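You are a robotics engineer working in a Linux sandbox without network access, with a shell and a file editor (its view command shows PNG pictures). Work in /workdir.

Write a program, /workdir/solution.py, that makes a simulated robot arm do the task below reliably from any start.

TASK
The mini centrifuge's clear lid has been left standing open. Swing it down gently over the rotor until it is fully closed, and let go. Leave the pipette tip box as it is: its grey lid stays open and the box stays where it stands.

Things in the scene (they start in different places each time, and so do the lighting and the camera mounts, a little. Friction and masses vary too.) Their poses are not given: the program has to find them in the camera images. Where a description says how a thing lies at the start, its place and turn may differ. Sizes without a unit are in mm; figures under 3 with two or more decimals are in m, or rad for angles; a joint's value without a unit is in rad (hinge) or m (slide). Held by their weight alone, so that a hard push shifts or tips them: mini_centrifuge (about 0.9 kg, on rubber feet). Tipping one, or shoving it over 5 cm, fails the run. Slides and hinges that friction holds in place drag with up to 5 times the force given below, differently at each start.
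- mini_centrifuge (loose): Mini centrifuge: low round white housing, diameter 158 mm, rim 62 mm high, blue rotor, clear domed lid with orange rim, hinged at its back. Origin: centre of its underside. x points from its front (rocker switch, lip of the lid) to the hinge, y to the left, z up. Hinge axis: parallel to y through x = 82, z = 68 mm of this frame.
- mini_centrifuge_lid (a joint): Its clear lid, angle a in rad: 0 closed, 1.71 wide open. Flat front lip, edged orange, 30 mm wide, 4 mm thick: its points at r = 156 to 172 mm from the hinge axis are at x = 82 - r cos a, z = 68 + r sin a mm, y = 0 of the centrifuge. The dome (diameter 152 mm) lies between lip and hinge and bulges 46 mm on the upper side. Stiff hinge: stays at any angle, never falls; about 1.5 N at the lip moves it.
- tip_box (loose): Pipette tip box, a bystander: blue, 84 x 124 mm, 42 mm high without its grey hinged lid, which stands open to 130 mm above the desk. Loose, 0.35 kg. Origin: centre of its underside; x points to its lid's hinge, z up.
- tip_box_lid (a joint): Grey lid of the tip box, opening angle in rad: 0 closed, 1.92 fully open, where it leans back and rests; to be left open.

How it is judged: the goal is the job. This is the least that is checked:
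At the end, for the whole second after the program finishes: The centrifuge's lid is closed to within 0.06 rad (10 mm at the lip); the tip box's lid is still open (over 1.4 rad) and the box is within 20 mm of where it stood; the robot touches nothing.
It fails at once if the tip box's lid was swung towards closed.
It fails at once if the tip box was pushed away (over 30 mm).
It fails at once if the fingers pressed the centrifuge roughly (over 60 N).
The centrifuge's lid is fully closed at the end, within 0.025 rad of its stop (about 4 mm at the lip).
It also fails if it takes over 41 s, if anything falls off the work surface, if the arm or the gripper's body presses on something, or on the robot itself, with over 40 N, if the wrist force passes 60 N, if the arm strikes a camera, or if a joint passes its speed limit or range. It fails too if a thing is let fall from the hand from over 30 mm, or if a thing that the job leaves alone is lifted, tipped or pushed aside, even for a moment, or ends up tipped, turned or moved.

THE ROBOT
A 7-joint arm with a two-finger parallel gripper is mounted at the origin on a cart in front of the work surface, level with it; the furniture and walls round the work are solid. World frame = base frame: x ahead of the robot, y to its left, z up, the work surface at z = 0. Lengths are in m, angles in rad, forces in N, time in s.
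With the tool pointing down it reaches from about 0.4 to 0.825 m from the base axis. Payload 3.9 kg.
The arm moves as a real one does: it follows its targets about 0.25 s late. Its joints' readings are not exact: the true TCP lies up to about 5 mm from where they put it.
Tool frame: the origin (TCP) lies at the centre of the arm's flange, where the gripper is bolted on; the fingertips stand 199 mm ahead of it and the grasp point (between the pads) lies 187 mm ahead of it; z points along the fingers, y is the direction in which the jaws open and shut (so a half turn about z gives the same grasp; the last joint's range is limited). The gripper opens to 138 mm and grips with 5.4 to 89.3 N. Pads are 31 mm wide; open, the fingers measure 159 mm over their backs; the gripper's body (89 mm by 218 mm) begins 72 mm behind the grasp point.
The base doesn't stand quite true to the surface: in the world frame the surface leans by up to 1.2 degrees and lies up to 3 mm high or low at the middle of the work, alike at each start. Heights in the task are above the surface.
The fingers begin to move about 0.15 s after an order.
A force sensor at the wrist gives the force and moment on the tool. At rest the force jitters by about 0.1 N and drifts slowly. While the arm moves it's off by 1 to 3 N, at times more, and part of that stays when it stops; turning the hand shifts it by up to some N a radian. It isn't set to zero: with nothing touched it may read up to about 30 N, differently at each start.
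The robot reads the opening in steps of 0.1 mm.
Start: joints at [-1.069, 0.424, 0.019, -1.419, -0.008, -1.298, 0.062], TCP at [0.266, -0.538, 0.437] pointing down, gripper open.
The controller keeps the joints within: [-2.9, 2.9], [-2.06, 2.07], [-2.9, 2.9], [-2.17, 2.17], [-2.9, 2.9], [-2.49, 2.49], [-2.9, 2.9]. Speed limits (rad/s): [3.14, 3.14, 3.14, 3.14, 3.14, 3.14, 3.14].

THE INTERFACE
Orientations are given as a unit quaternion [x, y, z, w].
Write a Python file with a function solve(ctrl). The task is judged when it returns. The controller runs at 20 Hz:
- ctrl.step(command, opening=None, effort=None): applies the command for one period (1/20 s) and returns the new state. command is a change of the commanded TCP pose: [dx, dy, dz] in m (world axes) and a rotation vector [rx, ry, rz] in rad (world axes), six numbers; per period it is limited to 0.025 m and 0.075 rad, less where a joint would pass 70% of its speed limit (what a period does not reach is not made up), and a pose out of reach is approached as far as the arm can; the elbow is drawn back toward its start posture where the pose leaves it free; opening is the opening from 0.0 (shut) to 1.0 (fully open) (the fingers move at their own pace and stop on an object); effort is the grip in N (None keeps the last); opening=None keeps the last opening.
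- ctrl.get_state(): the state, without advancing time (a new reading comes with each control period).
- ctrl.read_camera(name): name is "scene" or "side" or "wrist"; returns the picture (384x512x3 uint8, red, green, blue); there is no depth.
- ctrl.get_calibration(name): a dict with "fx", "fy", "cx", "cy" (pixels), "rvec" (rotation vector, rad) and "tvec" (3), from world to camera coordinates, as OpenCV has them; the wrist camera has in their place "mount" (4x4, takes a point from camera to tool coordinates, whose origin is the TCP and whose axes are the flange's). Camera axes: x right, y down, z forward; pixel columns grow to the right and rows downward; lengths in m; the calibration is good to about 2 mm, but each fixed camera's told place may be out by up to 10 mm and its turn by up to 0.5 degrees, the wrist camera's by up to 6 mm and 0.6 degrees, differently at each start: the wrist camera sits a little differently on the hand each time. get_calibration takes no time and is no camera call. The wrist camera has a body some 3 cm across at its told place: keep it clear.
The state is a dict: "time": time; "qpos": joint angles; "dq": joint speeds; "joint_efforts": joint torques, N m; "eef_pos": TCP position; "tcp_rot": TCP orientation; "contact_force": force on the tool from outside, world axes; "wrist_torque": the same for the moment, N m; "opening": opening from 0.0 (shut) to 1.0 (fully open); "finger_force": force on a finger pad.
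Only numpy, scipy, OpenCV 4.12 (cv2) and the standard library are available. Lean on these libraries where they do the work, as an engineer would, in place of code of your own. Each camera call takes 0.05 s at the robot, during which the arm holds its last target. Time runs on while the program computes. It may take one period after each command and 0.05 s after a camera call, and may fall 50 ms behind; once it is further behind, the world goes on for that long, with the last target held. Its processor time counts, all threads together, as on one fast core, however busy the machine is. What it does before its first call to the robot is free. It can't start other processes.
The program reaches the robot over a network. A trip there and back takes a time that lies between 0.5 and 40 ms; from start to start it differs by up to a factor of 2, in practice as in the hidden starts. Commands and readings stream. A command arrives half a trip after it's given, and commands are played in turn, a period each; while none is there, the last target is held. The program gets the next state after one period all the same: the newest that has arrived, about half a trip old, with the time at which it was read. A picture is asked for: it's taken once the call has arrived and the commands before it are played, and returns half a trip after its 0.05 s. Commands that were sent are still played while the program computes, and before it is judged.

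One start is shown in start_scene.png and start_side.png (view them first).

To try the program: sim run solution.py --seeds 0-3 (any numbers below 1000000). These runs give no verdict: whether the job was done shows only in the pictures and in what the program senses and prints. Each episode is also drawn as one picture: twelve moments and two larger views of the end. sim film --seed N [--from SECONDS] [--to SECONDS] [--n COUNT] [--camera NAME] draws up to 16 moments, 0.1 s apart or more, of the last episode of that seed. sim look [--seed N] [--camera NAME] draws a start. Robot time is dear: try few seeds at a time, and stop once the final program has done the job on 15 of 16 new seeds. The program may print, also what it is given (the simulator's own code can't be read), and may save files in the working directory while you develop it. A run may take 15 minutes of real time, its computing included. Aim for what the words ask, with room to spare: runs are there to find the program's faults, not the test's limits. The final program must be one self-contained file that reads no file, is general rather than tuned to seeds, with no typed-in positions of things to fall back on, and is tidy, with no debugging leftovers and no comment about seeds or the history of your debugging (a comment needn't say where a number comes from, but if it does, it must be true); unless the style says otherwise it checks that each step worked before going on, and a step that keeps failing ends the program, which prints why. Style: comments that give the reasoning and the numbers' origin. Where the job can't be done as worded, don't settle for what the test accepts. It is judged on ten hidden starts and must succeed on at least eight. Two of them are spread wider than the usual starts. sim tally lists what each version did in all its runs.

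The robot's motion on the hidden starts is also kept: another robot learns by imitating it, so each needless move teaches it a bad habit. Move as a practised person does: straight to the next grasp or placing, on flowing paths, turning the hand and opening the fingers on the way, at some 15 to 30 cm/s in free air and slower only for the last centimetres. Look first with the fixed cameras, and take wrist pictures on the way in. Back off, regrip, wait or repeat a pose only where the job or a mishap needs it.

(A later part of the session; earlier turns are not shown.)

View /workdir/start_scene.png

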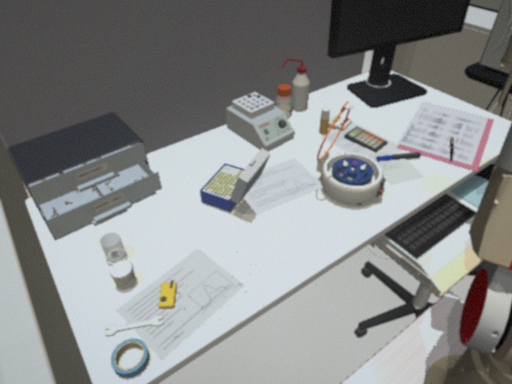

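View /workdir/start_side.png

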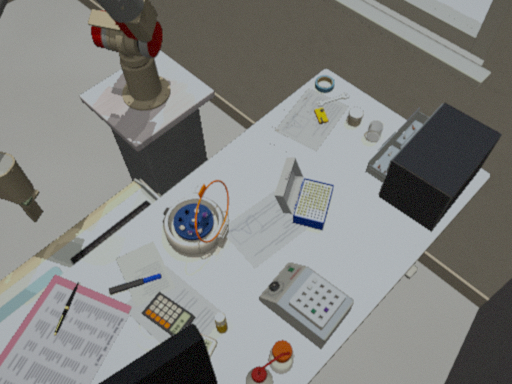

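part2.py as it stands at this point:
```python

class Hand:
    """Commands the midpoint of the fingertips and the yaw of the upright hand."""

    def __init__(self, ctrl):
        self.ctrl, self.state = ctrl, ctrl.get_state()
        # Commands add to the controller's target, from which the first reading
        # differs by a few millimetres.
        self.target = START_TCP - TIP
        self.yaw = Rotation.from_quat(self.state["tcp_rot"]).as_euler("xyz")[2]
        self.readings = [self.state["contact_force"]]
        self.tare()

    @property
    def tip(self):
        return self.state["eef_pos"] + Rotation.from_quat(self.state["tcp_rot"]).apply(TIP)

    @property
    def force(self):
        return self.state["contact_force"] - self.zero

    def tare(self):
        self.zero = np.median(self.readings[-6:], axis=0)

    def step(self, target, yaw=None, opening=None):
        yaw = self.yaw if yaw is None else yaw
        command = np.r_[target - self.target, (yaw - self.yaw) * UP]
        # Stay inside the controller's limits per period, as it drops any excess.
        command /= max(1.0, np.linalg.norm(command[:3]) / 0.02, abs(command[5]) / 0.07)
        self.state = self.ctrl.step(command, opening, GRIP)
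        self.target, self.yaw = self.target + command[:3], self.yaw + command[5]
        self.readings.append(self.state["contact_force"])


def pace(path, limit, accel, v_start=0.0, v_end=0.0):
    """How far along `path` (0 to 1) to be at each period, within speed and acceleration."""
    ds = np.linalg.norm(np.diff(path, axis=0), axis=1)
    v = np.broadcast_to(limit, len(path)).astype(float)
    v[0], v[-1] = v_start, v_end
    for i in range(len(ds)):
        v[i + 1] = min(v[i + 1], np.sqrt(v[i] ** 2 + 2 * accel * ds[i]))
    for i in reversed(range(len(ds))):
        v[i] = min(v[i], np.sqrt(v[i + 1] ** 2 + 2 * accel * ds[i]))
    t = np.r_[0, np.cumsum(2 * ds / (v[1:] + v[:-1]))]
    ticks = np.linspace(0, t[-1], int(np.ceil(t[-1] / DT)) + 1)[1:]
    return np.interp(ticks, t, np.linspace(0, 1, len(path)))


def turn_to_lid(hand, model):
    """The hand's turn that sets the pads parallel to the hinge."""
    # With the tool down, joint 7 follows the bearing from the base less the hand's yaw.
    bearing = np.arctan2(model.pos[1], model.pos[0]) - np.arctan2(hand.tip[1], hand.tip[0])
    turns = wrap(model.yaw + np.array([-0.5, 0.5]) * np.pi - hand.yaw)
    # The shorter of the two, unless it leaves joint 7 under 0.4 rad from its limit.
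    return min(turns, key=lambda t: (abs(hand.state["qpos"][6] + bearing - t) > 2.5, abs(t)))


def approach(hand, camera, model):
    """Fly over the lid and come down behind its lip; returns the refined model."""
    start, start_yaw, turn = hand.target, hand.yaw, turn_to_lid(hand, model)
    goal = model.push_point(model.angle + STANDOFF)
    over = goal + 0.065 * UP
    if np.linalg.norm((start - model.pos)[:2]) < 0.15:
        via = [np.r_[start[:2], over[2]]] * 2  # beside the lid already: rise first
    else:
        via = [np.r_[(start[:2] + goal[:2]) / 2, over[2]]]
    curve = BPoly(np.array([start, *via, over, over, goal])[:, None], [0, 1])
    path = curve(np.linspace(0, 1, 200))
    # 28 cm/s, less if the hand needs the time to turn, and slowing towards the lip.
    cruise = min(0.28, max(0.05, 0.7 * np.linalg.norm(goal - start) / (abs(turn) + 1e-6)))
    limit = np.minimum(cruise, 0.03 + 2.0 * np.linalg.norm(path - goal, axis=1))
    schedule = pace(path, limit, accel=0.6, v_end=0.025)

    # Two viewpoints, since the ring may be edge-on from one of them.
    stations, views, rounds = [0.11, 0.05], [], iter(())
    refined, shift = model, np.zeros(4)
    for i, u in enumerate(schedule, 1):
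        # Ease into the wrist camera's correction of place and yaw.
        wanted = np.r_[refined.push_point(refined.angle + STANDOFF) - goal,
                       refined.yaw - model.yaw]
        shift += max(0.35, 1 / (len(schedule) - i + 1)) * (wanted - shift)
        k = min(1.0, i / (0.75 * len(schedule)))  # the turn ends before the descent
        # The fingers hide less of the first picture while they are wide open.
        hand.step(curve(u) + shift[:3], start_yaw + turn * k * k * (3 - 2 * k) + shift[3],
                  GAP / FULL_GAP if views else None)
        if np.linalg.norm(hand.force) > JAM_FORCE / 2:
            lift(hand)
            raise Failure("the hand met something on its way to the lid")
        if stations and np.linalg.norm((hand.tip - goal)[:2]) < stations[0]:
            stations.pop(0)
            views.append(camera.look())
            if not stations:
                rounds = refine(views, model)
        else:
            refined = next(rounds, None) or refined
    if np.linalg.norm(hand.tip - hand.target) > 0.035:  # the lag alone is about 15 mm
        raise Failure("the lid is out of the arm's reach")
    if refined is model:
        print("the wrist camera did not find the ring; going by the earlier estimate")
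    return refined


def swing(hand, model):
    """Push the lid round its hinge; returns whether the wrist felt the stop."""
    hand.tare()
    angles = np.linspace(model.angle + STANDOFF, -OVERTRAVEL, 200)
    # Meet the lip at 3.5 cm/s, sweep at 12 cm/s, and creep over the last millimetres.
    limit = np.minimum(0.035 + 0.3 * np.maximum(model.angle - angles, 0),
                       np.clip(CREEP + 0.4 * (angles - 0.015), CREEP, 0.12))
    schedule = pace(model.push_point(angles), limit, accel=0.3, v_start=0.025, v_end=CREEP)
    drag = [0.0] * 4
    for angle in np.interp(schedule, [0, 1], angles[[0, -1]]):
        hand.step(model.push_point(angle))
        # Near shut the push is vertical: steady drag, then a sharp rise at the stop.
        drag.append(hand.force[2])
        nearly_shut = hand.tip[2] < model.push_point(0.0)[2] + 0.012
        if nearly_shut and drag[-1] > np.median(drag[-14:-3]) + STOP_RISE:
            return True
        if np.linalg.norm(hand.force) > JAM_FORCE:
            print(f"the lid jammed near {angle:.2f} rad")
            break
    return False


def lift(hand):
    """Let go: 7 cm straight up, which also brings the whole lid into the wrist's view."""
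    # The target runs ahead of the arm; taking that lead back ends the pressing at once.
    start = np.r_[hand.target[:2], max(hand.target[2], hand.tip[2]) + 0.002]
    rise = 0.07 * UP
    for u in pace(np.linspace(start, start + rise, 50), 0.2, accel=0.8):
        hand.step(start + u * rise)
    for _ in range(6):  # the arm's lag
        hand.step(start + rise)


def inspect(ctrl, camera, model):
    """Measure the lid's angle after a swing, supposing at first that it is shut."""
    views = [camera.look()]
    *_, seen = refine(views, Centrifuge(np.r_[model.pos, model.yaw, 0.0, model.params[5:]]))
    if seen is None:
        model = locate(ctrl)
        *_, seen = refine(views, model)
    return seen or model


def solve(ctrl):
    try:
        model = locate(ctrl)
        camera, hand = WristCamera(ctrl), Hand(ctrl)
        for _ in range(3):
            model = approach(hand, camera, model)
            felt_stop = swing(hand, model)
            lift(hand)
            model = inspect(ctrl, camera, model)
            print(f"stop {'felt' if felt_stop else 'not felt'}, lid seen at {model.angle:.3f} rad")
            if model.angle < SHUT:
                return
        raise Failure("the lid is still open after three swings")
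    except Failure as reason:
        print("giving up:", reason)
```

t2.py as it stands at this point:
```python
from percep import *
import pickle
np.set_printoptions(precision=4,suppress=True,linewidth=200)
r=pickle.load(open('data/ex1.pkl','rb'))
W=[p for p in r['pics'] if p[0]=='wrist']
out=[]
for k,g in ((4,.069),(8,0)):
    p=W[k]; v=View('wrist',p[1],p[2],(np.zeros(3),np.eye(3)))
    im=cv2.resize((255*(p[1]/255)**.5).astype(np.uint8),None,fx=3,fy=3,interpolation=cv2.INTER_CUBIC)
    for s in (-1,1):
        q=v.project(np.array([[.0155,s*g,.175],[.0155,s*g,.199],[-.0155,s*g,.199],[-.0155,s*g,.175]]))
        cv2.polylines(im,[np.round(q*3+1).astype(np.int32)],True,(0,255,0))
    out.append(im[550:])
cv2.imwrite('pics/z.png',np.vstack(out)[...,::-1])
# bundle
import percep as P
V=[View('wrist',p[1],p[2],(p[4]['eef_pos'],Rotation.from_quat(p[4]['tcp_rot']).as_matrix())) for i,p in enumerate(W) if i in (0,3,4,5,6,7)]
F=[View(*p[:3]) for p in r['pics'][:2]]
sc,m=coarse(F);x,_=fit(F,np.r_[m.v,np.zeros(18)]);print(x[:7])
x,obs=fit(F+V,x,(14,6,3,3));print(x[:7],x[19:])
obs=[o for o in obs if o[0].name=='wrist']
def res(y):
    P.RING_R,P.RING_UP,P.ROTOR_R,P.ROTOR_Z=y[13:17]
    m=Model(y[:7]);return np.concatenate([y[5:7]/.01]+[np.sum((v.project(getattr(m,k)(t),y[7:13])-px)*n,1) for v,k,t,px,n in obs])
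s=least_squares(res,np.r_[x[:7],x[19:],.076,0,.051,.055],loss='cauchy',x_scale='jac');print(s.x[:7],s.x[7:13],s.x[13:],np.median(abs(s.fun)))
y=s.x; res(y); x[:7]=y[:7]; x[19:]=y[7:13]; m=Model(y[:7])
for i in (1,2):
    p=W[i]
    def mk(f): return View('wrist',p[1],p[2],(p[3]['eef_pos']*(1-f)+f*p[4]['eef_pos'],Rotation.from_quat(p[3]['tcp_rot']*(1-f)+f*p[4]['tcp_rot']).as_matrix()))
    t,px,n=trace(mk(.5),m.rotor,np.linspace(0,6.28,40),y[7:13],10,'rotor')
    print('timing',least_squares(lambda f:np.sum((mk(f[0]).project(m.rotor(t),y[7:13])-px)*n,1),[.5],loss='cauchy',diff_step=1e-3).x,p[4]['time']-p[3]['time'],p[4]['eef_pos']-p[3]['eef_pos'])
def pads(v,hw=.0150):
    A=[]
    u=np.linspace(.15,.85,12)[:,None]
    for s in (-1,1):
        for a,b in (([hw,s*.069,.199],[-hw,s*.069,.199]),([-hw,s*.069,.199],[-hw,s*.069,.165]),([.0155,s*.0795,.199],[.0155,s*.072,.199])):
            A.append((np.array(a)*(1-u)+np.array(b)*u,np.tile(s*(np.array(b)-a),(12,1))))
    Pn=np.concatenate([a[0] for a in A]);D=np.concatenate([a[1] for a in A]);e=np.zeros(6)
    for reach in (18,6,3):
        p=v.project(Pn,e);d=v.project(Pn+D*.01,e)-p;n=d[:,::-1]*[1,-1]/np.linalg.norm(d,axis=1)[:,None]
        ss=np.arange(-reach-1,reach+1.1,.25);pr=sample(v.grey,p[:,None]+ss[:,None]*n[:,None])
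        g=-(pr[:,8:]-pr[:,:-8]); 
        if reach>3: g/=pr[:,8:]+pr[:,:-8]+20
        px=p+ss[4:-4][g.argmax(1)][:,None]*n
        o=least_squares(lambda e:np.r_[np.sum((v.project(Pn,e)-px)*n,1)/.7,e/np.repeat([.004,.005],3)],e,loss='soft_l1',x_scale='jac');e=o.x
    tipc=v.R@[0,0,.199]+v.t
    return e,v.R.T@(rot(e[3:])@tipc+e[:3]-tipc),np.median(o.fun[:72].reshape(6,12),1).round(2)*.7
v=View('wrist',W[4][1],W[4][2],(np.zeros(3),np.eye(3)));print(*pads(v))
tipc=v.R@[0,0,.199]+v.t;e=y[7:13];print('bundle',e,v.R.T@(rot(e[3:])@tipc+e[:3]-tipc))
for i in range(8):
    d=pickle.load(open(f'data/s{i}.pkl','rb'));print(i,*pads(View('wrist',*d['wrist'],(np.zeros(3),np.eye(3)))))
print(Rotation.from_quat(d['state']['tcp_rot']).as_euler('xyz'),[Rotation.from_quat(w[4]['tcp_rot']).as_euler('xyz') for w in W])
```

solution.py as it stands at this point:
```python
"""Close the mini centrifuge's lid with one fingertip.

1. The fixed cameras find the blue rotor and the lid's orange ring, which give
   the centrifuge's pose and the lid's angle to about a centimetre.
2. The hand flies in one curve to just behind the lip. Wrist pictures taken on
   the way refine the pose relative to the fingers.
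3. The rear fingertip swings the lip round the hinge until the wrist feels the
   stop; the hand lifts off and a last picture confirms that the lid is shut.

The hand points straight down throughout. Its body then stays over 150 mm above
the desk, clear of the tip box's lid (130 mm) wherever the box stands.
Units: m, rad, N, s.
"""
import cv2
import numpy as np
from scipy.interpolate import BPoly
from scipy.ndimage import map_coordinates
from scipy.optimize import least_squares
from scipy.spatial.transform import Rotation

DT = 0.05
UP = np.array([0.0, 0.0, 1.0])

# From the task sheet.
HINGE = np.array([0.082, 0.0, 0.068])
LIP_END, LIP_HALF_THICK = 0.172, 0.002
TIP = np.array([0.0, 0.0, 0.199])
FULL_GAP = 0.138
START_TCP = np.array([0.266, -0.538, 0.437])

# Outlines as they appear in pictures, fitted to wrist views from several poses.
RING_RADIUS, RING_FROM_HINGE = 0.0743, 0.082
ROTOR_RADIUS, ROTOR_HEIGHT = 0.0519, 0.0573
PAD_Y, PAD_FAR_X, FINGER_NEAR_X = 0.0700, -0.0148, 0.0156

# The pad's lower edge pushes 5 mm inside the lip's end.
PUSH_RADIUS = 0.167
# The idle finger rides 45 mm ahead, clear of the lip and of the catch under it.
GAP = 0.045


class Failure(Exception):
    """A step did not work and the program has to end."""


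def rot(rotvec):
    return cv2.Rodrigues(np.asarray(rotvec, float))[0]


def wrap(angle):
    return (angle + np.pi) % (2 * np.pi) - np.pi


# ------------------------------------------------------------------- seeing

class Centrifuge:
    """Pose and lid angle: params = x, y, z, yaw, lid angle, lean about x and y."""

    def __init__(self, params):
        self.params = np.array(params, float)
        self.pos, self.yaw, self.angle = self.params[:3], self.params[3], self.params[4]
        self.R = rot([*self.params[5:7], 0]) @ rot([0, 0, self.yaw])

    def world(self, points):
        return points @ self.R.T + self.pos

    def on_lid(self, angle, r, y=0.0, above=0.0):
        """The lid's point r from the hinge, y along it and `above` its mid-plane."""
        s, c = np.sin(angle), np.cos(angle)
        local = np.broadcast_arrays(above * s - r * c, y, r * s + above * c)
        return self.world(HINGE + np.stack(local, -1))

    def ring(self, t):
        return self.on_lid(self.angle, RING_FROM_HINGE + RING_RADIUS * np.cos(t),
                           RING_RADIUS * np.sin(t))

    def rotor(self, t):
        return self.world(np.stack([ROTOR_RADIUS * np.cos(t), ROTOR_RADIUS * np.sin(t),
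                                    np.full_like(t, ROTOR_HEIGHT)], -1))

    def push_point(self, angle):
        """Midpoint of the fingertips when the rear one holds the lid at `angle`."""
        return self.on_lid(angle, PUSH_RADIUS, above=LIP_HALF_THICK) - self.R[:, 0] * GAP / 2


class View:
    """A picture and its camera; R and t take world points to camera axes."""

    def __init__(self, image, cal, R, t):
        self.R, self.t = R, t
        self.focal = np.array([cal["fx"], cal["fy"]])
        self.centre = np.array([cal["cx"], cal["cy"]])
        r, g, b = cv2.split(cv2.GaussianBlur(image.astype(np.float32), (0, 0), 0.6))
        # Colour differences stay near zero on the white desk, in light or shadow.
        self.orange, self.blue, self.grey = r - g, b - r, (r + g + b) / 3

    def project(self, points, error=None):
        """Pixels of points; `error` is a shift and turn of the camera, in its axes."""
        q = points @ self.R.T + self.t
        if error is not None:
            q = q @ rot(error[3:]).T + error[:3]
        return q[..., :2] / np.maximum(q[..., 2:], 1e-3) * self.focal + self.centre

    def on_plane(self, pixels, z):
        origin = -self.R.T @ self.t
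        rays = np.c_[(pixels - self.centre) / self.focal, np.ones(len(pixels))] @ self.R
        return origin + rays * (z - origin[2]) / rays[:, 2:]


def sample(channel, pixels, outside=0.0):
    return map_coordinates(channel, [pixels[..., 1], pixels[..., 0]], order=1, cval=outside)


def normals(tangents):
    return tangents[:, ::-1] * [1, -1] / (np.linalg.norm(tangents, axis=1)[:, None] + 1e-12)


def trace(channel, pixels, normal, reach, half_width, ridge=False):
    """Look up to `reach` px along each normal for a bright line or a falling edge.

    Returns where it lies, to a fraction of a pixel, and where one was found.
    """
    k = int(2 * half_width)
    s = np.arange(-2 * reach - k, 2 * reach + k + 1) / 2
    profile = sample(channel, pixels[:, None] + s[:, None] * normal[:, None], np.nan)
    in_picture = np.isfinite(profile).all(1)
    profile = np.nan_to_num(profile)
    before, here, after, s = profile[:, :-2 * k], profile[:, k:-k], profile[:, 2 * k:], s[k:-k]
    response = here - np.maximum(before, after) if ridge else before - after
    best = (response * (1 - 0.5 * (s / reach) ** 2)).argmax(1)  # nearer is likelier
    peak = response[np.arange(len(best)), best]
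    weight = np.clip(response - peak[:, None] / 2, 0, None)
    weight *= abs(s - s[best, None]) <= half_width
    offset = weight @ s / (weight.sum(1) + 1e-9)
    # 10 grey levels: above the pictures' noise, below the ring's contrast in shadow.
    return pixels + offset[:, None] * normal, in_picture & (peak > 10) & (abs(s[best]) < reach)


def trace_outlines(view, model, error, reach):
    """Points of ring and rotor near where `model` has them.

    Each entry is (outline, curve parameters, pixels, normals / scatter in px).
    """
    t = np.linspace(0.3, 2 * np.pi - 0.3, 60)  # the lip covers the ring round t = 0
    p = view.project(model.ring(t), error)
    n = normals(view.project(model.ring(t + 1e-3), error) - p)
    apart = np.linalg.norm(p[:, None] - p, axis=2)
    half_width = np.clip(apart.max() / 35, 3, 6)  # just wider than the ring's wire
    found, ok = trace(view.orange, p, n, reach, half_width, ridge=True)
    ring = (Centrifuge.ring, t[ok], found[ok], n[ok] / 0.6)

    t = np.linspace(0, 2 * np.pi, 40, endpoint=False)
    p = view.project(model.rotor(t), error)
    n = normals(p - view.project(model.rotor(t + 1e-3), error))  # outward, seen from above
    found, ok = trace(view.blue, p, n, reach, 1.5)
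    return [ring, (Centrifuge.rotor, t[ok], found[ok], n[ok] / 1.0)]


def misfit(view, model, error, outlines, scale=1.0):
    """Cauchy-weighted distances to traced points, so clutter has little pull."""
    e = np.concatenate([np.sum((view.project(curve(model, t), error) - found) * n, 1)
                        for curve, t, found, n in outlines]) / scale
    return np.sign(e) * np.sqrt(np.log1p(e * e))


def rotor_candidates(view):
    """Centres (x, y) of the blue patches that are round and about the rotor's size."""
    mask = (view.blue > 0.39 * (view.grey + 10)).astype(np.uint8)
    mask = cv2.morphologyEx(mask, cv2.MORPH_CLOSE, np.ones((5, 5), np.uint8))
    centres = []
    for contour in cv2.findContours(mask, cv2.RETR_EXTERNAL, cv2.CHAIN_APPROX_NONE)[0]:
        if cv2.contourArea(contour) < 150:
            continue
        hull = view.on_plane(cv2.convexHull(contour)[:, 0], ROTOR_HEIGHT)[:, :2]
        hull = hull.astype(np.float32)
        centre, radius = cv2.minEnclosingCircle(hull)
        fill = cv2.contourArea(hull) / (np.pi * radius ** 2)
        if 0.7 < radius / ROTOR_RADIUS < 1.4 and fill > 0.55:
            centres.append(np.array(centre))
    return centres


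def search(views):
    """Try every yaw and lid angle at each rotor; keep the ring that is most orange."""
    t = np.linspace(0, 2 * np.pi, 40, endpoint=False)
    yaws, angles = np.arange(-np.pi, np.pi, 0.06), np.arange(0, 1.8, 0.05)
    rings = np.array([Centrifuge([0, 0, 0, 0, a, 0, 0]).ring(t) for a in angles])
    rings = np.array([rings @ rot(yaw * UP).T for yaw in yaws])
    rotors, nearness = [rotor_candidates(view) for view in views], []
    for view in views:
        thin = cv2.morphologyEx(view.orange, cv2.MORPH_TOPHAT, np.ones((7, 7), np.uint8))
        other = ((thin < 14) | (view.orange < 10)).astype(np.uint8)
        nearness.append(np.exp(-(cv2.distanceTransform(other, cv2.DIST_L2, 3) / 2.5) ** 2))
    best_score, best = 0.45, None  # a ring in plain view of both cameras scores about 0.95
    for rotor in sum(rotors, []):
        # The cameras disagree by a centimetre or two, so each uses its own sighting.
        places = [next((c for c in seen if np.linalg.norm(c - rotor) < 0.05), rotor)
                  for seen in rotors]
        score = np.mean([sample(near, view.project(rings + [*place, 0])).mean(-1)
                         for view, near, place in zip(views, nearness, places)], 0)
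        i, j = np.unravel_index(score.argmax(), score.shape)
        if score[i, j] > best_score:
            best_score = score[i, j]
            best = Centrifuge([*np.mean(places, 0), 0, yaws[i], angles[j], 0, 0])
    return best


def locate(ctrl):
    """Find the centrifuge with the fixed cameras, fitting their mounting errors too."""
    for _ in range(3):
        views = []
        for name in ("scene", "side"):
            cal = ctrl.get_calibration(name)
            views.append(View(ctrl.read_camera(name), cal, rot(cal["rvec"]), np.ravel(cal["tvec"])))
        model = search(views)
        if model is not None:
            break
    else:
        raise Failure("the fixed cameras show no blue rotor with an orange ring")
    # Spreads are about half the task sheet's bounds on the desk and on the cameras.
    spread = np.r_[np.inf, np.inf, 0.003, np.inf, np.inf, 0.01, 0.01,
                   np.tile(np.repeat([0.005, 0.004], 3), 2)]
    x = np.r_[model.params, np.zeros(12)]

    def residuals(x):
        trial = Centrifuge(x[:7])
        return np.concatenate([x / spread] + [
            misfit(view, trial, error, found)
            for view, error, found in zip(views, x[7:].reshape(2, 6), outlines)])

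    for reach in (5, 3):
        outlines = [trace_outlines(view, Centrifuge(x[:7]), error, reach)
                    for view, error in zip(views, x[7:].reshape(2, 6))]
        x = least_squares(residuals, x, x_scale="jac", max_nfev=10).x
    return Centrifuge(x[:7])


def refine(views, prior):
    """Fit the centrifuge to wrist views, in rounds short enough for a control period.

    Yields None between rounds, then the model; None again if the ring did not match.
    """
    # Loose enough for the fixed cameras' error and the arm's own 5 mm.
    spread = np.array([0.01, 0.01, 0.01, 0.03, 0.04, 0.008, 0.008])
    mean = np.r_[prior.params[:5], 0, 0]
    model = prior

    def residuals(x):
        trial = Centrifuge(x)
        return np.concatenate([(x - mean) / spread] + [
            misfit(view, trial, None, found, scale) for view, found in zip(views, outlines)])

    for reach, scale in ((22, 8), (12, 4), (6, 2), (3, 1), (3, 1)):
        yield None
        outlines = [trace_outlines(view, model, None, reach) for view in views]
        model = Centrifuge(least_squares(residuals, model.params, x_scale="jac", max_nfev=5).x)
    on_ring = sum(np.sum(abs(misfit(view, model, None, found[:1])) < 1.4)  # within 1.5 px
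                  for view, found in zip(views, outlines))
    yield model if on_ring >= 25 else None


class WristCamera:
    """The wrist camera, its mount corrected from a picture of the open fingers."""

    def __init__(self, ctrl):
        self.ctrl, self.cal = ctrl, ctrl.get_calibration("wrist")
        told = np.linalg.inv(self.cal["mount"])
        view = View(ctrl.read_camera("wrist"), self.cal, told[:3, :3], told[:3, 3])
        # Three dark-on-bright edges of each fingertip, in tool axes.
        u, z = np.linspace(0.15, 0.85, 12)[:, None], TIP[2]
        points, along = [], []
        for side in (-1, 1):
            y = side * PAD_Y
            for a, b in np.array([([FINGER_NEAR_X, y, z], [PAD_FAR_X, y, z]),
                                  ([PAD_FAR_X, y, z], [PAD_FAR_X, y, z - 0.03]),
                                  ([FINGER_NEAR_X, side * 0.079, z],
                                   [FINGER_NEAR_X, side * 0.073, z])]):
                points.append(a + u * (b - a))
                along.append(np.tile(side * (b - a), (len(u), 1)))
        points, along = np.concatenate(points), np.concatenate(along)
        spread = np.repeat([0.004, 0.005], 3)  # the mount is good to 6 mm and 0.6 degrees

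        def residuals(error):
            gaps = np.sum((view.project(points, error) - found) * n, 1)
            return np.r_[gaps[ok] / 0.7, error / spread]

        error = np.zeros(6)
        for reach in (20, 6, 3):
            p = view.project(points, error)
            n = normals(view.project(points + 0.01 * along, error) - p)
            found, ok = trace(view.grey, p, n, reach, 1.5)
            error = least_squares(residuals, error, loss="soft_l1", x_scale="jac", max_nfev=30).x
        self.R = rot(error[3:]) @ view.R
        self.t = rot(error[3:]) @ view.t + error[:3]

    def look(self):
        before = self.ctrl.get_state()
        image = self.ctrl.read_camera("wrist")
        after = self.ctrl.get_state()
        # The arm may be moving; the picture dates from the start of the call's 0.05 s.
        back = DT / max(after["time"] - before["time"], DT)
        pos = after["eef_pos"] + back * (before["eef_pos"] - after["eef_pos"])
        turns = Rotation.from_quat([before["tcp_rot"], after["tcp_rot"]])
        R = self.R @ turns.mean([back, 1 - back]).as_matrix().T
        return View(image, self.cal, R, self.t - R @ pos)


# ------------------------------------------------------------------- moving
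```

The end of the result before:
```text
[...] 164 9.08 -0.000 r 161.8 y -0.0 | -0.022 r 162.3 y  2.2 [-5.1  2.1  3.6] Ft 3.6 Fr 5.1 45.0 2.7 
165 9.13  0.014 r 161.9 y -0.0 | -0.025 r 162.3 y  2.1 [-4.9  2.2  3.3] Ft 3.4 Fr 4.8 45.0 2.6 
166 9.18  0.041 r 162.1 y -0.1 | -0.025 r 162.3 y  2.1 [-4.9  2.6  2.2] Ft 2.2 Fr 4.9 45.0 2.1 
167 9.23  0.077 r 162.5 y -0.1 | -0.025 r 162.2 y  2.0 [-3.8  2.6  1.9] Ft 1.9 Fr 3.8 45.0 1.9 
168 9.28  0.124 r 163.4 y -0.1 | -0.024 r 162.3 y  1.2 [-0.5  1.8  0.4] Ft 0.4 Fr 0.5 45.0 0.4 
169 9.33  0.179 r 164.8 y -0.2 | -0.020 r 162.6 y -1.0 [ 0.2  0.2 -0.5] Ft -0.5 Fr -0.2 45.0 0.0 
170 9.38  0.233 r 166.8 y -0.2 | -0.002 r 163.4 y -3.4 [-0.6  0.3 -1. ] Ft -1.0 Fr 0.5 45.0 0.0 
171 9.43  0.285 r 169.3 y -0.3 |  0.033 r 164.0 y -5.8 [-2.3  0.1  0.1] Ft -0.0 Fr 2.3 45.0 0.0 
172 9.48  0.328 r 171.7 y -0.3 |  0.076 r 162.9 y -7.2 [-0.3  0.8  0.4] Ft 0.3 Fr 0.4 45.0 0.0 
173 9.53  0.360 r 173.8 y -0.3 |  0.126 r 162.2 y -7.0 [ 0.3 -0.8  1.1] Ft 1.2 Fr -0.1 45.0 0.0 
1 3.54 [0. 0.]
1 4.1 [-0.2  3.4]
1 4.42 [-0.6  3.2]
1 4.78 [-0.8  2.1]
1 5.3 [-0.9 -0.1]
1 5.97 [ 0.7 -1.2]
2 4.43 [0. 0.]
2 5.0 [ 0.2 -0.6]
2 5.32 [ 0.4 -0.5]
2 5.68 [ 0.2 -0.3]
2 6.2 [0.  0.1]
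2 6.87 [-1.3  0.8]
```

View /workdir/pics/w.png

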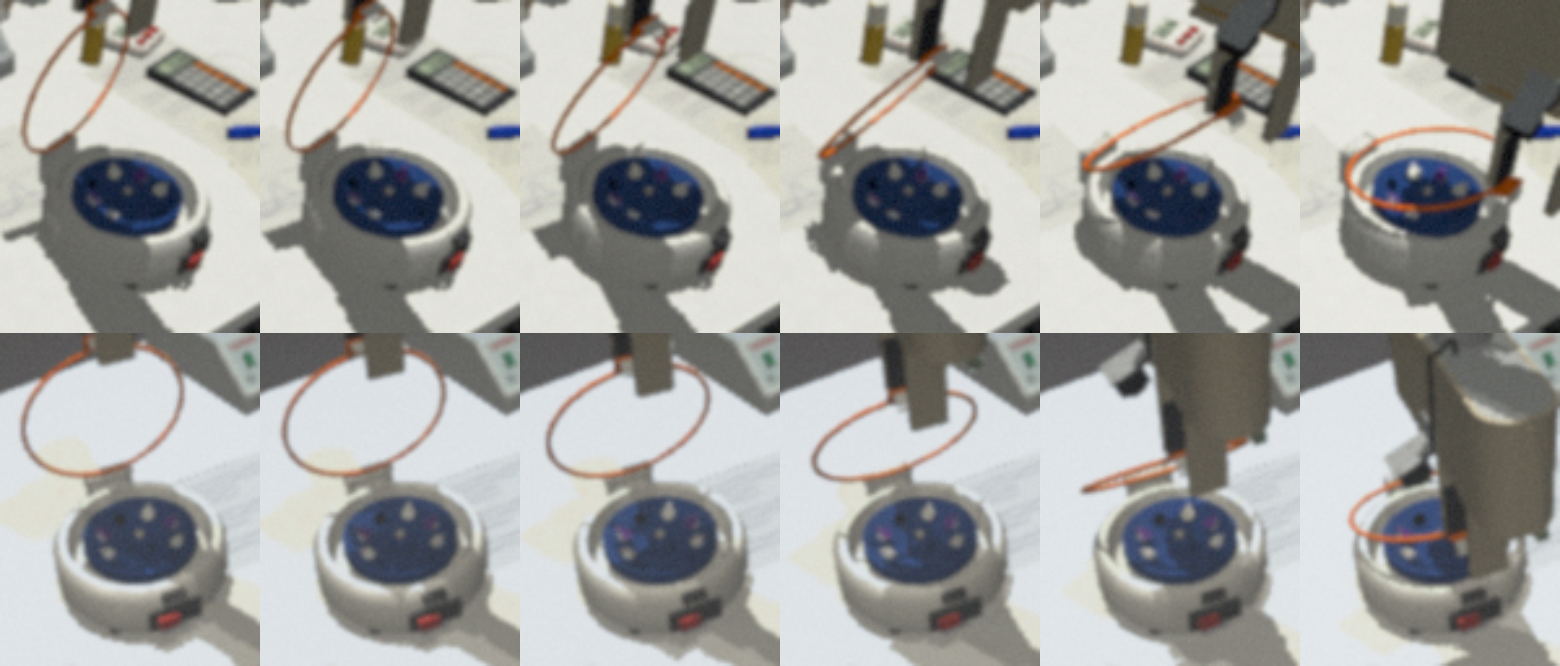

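```bash
cd /workdir; cat > lib.py <<'E'
import part1 as S, pickle, numpy as np, time
from part1 import *
np.set_printoptions(precision=4,suppress=True,linewidth=200)
class Replay:
    def __init__(s,r): s.p=r['pics']; s.i=0; s.after=False
    def get_calibration(s,n): return next(p[2] for p in s.p if p[0]==n)
    def read_camera(s,n):
        while s.p[s.i][0]!=n: s.i+=1
        s.i+=1; s.after=True; return s.p[s.i-1][1]
    def get_state(s): return s.p[s.i-1][4] if s.after else s.p[s.i][3]
def load(k):
    r=pickle.load(open(f'data/r{k}.pkl','rb'));c=Replay(r);m=locate(c);w=WristCamera(c);V=[]
    for i,p in enumerate(r['pics']):
        if i>2 and p[0]=='wrist': c.i=i;c.after=False;V.append(w.look());V[-1].image=p[1]
    return r,m,V
def draw(v,m,e=None):
    im=cv2.resize(v.image,None,fx=1.5,fy=1.5);t=np.linspace(0,6.28,70)
    for p in v.project(np.r_[m.ring(t),m.rotor(t),m.on_lid(m.angle,.172,np.linspace(-.015,.015,9),.002)],e): cv2.circle(im,tuple(np.round(p*1.5+.25).astype(int)),1,(0,255,0),-1)
    return im
E
cat > t4.py <<'E'
from lib import *
ims=[]
for k in (0,1,2):
    r,m,V=load(k);print(k,'fixed',m.params)
    for vs in (V[:2],V[:1],V[1:2]):
        *_,f=refine(vs,m);print(len(vs),f and f.params)
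        if len(vs)==1 and k: ims.append(draw(vs[0],f or m))
    *_,f=refine(V[-1:],Centrifuge(np.r_[m.params[:4],0,0,0]));print('end',f.params)
    if k: ims.append(draw(V[-1],f))
cv2.imwrite('pics/z.png',np.hstack([np.vstack(ims[:3]),np.vstack(ims[3:])])[...,::-1])
r=pickle.load(open('data/r1.pkl','rb'))
for c,s in r['log'][140:]: print(s['qpos'],s['eef_pos'],Rotation.from_quat(s['tcp_rot']).apply(TIP))
E
python3 t4.py
```

View /workdir/pics/z.png

```text
0 fixed [ 0.4804 -0.161  -0.0001  0.2075  1.4398 -0.0104 -0.0003]
2 [ 0.4775 -0.1574  0.0015  0.2142  1.4394  0.008   0.0103]
1 [ 0.4769 -0.1607  0.0061  0.2171  1.4344  0.0066  0.0005]
1 [ 0.4782 -0.1583  0.0047  0.2125  1.4403  0.0044  0.0008]
end [ 0.4779 -0.1596  0.0053  0.2012 -0.0241 -0.0043  0.0056]
1 fixed [ 0.4804 -0.161  -0.0001  0.2075  1.4398 -0.0104 -0.0003]
2 [ 0.4771 -0.1572  0.0007  0.2145  1.4322  0.0108  0.0137]
1 [ 0.477  -0.1598  0.0048  0.214   1.4408  0.0047  0.0002]
1 [ 0.478  -0.1577  0.0032  0.2061  1.4413  0.0037  0.0048]
end [ 0.4791 -0.1593  0.0052  0.2011 -0.026  -0.0031  0.0067]
2 fixed [ 0.5899  0.0984  0.0015 -0.1843  1.4235  0.0012  0.0078]
2 [ 0.5963  0.1032  0.0077 -0.1945  1.4169 -0.0049  0.0019]
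1 [ 0.5961  0.1046  0.0049 -0.1769  1.4235 -0.0005 -0.0011]
1 [ 0.5965  0.1032  0.0087 -0.1984  1.4144 -0.0022  0.0019]
end [ 0.598   0.1041  0.0029 -0.1847 -0.0056  0.0029  0.0052]
[-0.2935  0.3044 -0.0873 -2.0971  0.0364 -0.747   0.94  ] [ 0.377  -0.1798  0.2707] [-0.0011  0.0001 -0.199 ]
[-0.2929  0.3043 -0.0879 -2.0972  0.0365 -0.7469  0.9398] [ 0.377  -0.1798  0.2707] [-0.0011  0.0001 -0.199 ]
[-0.2923  0.3045 -0.0885 -2.0969  0.0366 -0.7475  0.9407] [ 0.377  -0.1798  0.2707] [-0.0012  0.0001 -0.199 ]
[-0.2916  0.3042 -0.0891 -2.0972  0.037  -0.7477  0.9462] [ 0.3768 -0.1796  0.2708] [-0.0012  0.0002 -0.199 ]
[-0.291   0.3018 -0.0897 -2.097   0.0426 -0.7522  0.9452] [ 0.3762 -0.1788  0.2717] [-0.0013  0.001  -0.199 ]
[-0.2901  0.2957 -0.0843 -2.0952  0.0422 -0.7691  0.9505] [ 0.3759 -0.1759  0.2745] [-0.0028  0.0021 -0.199 ]
[-0.2856  0.2873 -0.0798 -2.0894  0.0424 -0.7867  0.9492] [ 0.3774 -0.1725  0.2795] [-0.0033  0.0028 -0.199 ]
[-0.2773  0.2763 -0.0811 -2.0805  0.0411 -0.8013  0.9492] [ 0.3797 -0.1703  0.2866] [-0.0023  0.0024 -0.199 ]
[-0.2756  0.2646 -0.0812 -2.0715  0.0404 -0.8142  0.9486] [ 0.3812 -0.1702  0.2941] [-0.0008  0.002  -0.199 ]
[-0.2765  0.2529 -0.083  -2.0619  0.0378 -0.8338  0.9503] [ 0.3811 -0.1715  0.3019] [-0.0006  0.0018 -0.199 ]
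[-0.2779  0.2414 -0.0843 -2.0532  0.0361 -0.8546  0.9518] [ 0.3804 -0.1725  0.3093] [-0.0007  0.0018 -0.199 ]
[-0.2793  0.231  -0.0851 -2.0447  0.0347 -0.8731  0.9532] [ 0.38   -0.1735  0.3163] [-0.0006  0.0018 -0.199 ]
[-0.2805  0.2221 -0.0858 -2.0369  0.0334 -0.889   0.9544] [ 0.3797 -0.1743  0.3225] [-0.0005  0.0017 -0.199 ]
[-0.2809  0.2148 -0.0869 -2.0303  0.0316 -0.9028  0.9565] [ 0.3794 -0.175   0.3276] [-0.0005  0.0016 -0.199 ]
[-0.2805  0.209  -0.0885 -2.0246  0.0298 -0.9137  0.9583] [ 0.3792 -0.1757  0.332 ] [-0.0005  0.0013 -0.199 ]
[-0.2803  0.2046 -0.0901 -2.02    0.0282 -0.9216  0.9596] [ 0.3791 -0.1764  0.3353] [-0.0004  0.001  -0.199 ]
[-0.2802  0.2016 -0.0916 -2.0167  0.027  -0.9273  0.9607] [ 0.3789 -0.177   0.3378] [-0.0003  0.0008 -0.199 ]
[-0.2801  0.1994 -0.0929 -2.0143  0.0261 -0.9313  0.9615] [ 0.3787 -0.1776  0.3395] [-0.0003  0.0007 -0.199 ]
```

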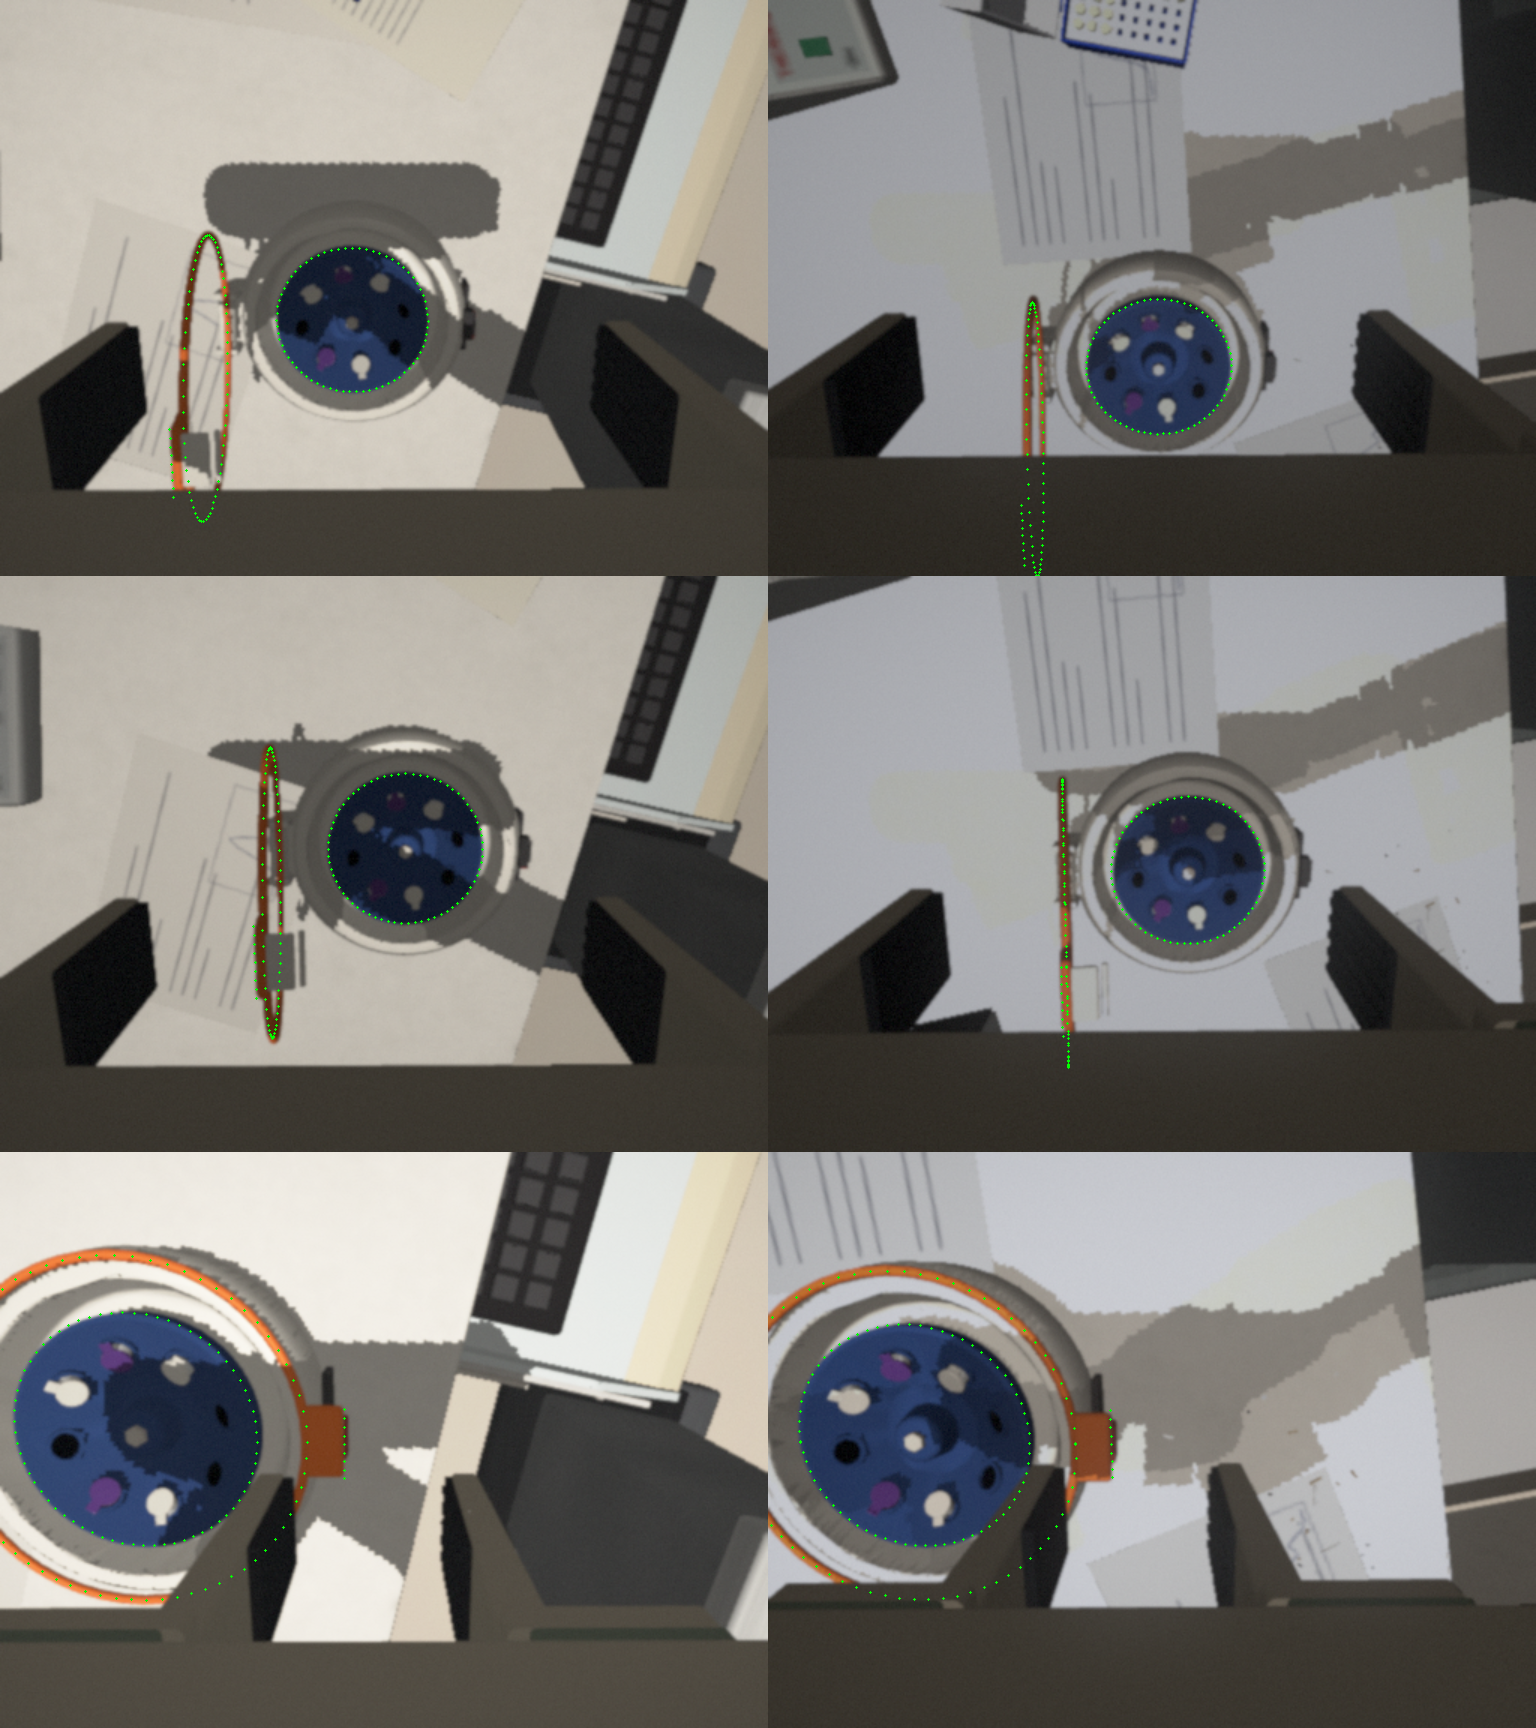

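```bash
cd /workdir; python3 - <<'E'
def rep(s,a,b):
    assert s.count(a)==1,a
    return s.replace(a,b)
s=open('part1.py').read()
s=rep(s,"0.0700, -0.0156, 0.0138","FULL_GAP / 2, -0.0147, 0.0143")
s=rep(s,"OVERTRAVEL = 0.08  # feel for the stop up to 13 mm past where it is expected\n","""# Feel for the stop up to 22 mm late: the fingertip may slip 6 mm down the dome
# on to the lip, the arm lags, and the height is only known to some millimetres.
OVERTRAVEL = 0.14
""")
s=rep(s,"START_TCP =","NEAREST_TCP = 0.41  # 1 cm outside the inner limit of the arm's reach\nSTART_TCP =")
a=s.index("    def push_point"); b=s.index("class View")
s=s[:a]+'''    def hand_lean(self):
        """Lean of the hand towards the hinge that keeps the flange within reach.

        Zero unless the shut lip is very near the robot. At the cap of 0.25 rad
        the gripper's body still passes over a centimetre above the dome.
        """
        flange = self.on_lid(0.0, PUSH_RADIUS + GAP / 2)
        return np.clip((NEAREST_TCP - np.linalg.norm(flange[:2])) / TIP[2], 0.0, 0.25)

    def push_point(self, angle):
        """Midpoint of the fingertips when the rear one holds the lid at `angle`."""
        lean = self.hand_lean()
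        # Whichever edge is pushing is led so as to pivot on one spot of the lid.
        low = np.minimum(angle - lean, ROLL_ANGLE)
        r = PUSH_RADIUS + FINGER_THICK * (np.cos(low) - np.cos(ROLL_ANGLE))
        above = LIP_HALF_THICK + FINGER_THICK * (np.sin(ROLL_ANGLE) - np.sin(low))
        across_jaws = self.R @ [np.cos(lean), 0.0, -np.sin(lean)]
        return self.on_lid(angle, r, above=above) - across_jaws * GAP / 2


'''+s[b:]
a=s.index("    # Loose enough for the fixed"); b=s.index("class WristCamera")
s=s[:a]+'''    # Across the desk, allow for the fixed cameras' error and the arm's own 5 mm.
    # Height is seen poorly from above, so it is held near the desk's. Each view
    # may shift a little, as the moving arm's readings are not exact.
    spread = np.r_[0.01, 0.01, 0.002, 0.02, 0.04, 0.005, 0.005, np.full(3 * len(views), 0.002)]
    mean = np.zeros(len(spread))
    mean[[0, 1, 3, 4]] = prior.params[[0, 1, 3, 4]]

    def unpack(x):
        return Centrifuge(x[:7]), np.pad(x[7:].reshape(-1, 3), ((0, 0), (0, 3)))

    def residuals(x):
        model, errors = unpack(x)
        return np.concatenate([(x - mean) / spread] + [
            misfit(view, model, error, found, scale)
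            for view, error, found in zip(views, errors, outlines)])

    x = mean
    model, errors = unpack(x)
    for reach, scale in ((22, 8), (12, 4), (6, 2), (3, 1), (3, 1)):
        yield None
        outlines = [trace_outlines(view, model, error, reach) for view, error in zip(views, errors)]
        x = least_squares(residuals, x, x_scale="jac", max_nfev=5).x
        model, errors = unpack(x)
    on_ring = sum(np.sum(abs(misfit(view, model, error, found[:1])) < 1.4)  # within 1.5 px
                  for view, error, found in zip(views, errors, outlines))
    yield model if on_ring >= 20 else None


'''+s[b:]
open('part1.py','w').write(s)
s=open('part2.py').read()
s=rep(s,'''    """Commands the midpoint of the fingertips and the yaw of the upright hand."""''','''    """Commands the midpoint of the fingertips and the hand's attitude.

    An attitude is the lean about the world's x and y, and the yaw.
    """''')
s=rep(s,'''self.yaw = Rotation.from_quat(self.state["tcp_rot"]).as_euler("xyz")[2]''','''self.rotation = self.orientation(self.attitude * UP)''')
s=rep(s,'''    @property
    def tip(self):''','''    @staticmethod
    def orientation(attitude):
        upright = Rotation.from_euler("xz", [np.pi, attitude[2]])
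        return Rotation.from_rotvec([*attitude[:2], 0.0]) * upright

    @property
    def attitude(self):
        axes = Rotation.from_quat(self.state["tcp_rot"]).as_matrix()
        return np.array([axes[1, 2], -axes[0, 2], np.arctan2(axes[1, 0], axes[0, 0])])

    @property
    def tip(self):''')
a=s.index("    def step("); b=s.index("        self.readings.append")
s=s[:a]+'''    def step(self, target, attitude=None, opening=None):
        wanted = self.rotation if attitude is None else self.orientation(attitude)
        flange = self.target - self.rotation.apply(TIP)
        move = target - wanted.apply(TIP) - flange
        turn = (wanted * self.rotation.inv()).as_rotvec()
        # Stay inside the controller's limits per period, as it drops any excess.
        excess = max(1.0, np.linalg.norm(move) / 0.02, np.linalg.norm(turn) / 0.07)
        self.state = self.ctrl.step(np.r_[move, turn] / excess, opening, GRIP)
        self.rotation = Rotation.from_rotvec(turn / excess) * self.rotation
        self.target = flange + move / excess + self.rotation.apply(TIP)
'''+s[b:]
s=rep(s,"np.pi - hand.yaw)","np.pi - hand.attitude[2])")
s=rep(s,"start, start_yaw, turn = hand.target, hand.yaw, turn","start, start_attitude, turn = hand.target, hand.attitude, turn")
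s=rep(s,"    over = goal +","    attitude = np.r_[model.hand_lean() * model.R[:2, 1], start_attitude[2] + turn]\n    over = goal +")
s=rep(s,"np.zeros(4)","np.zeros(6)")
s=rep(s,"place and yaw.","place and attitude.")
s=rep(s,"""                       refined.yaw - model.yaw]""","""                       refined.hand_lean() * refined.R[:2, 1] - attitude[:2],
                       refined.yaw - model.yaw]""")
s=rep(s,"""        # The fingers hide less of the first picture while they are wide open.
        hand.step(curve(u) + shift[:3], start_yaw + turn * k * k * (3 - 2 * k) + shift[3],
                  GAP / FULL_GAP if views else None)""","""        turned = start_attitude + (attitude - start_attitude) * k * k * (3 - 2 * k)
        # The fingers hide less of the first picture while they are wide open.
        hand.step(curve(u) + shift[:3], turned + shift[3:], GAP / FULL_GAP if views else None)""")
s=rep(s,"0.2, accel=0.8","0.2, accel=0.4")
open('part2.py','w').write(s)
E
sed -i '1a np.set_printoptions(suppress=True,linewidth=200)' hooks.py
cat part1.py part2.py hooks.py dev.py > run.py; sim run run.py --seeds 4-7
```

```text
seed 4: ran (11.16 s, 0.17 s of it while the program computed)
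  peaks (forces smoothed over 0.04 s; joint_speed as a share of its limit): {'wrist_N': 14.0, 'joint_speed': 0.29}
  printed:
    model [ 0.596  0.104  0.003 -0.193  1.411  0.001  0.   ] corr [1.6 6.  1.2] lag 0.013
    stop at [-0.7  2.1 -8.4] drag [-3.4 -0.7  2.8] max 5.7 q7 2.06
    moved [ 1.6  0.9 -2.7] -0.002 [0.001 0.002]
    stop felt, lid seen at -0.022 rad
    record 6
seed 5: ran (8.86 s, 0.17 s of it while the program computed)
  peaks (forces smoothed over 0.04 s; joint_speed as a share of its limit): {'wrist_N': 10.83, 'joint_speed': 0.39}
  printed:
    model [ 0.517 -0.28   0.002 -0.526  1.088  0.005 -0.003] corr [-2.6  2.6 -0.2] lag 0.011
    stop at [-0.5  0.1 -2.4] drag [-3.8 -1.3  1.6] max 4.8 q7 1.64
    moved [ 0.9 -1.8 -0.9] -0.003 [-0.     0.002]
    stop felt, lid seen at -0.027 rad
    record 3
seed 6: ran (10.51 s, 0.18 s of it while the program computed)
  peaks (forces smoothed over 0.04 s; joint_speed as a share of its limit): {'wrist_N': 11.32, 'joint_speed': 0.33}
  printed:
    model [ 0.542  0.177  0.    -0.299  1.015  0.008 -0.001] corr [-5.4 -3.1 -0.8] lag 0.012
    stop at [-0.2  0.1 -6.1] drag [-4.4  1.6  0.9] max 5.2 q7 2.38
    moved [ 2.3 -2.8  0.1] -0.004 [-0.002  0.003]
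    stop felt, lid seen at -0.031 rad
    record 5
seed 7: ran (9.55 s, 0.17 s of it while the program computed)
  peaks (forces smoothed over 0.04 s; joint_speed as a share of its limit): {'wrist_N': 11.54, 'joint_speed': 0.41}
  printed:
    model [ 0.552 -0.227  0.002 -0.802  1.034  0.006 -0.004] corr [2.9 5.3 2.1] lag 0.01
    stop at [-0.5  1.1 -6.2] drag [-4.  -1.3  3.1] max 6.1 q7 2.1
    moved [ 2.2 -1.7 -1.1] -0.002 [0.001 0.001]
    stop felt, lid seen at -0.021 rad
    record 4
seed 4 drawn, picture: /workdir/pics/film_16_4.png
seed 5 drawn, picture: /workdir/pics/film_16_5.png
seed 6 drawn, picture: /workdir/pics/film_16_6.png
seed 7 drawn, picture: /workdir/pics/film_16_7.png
4 run
```

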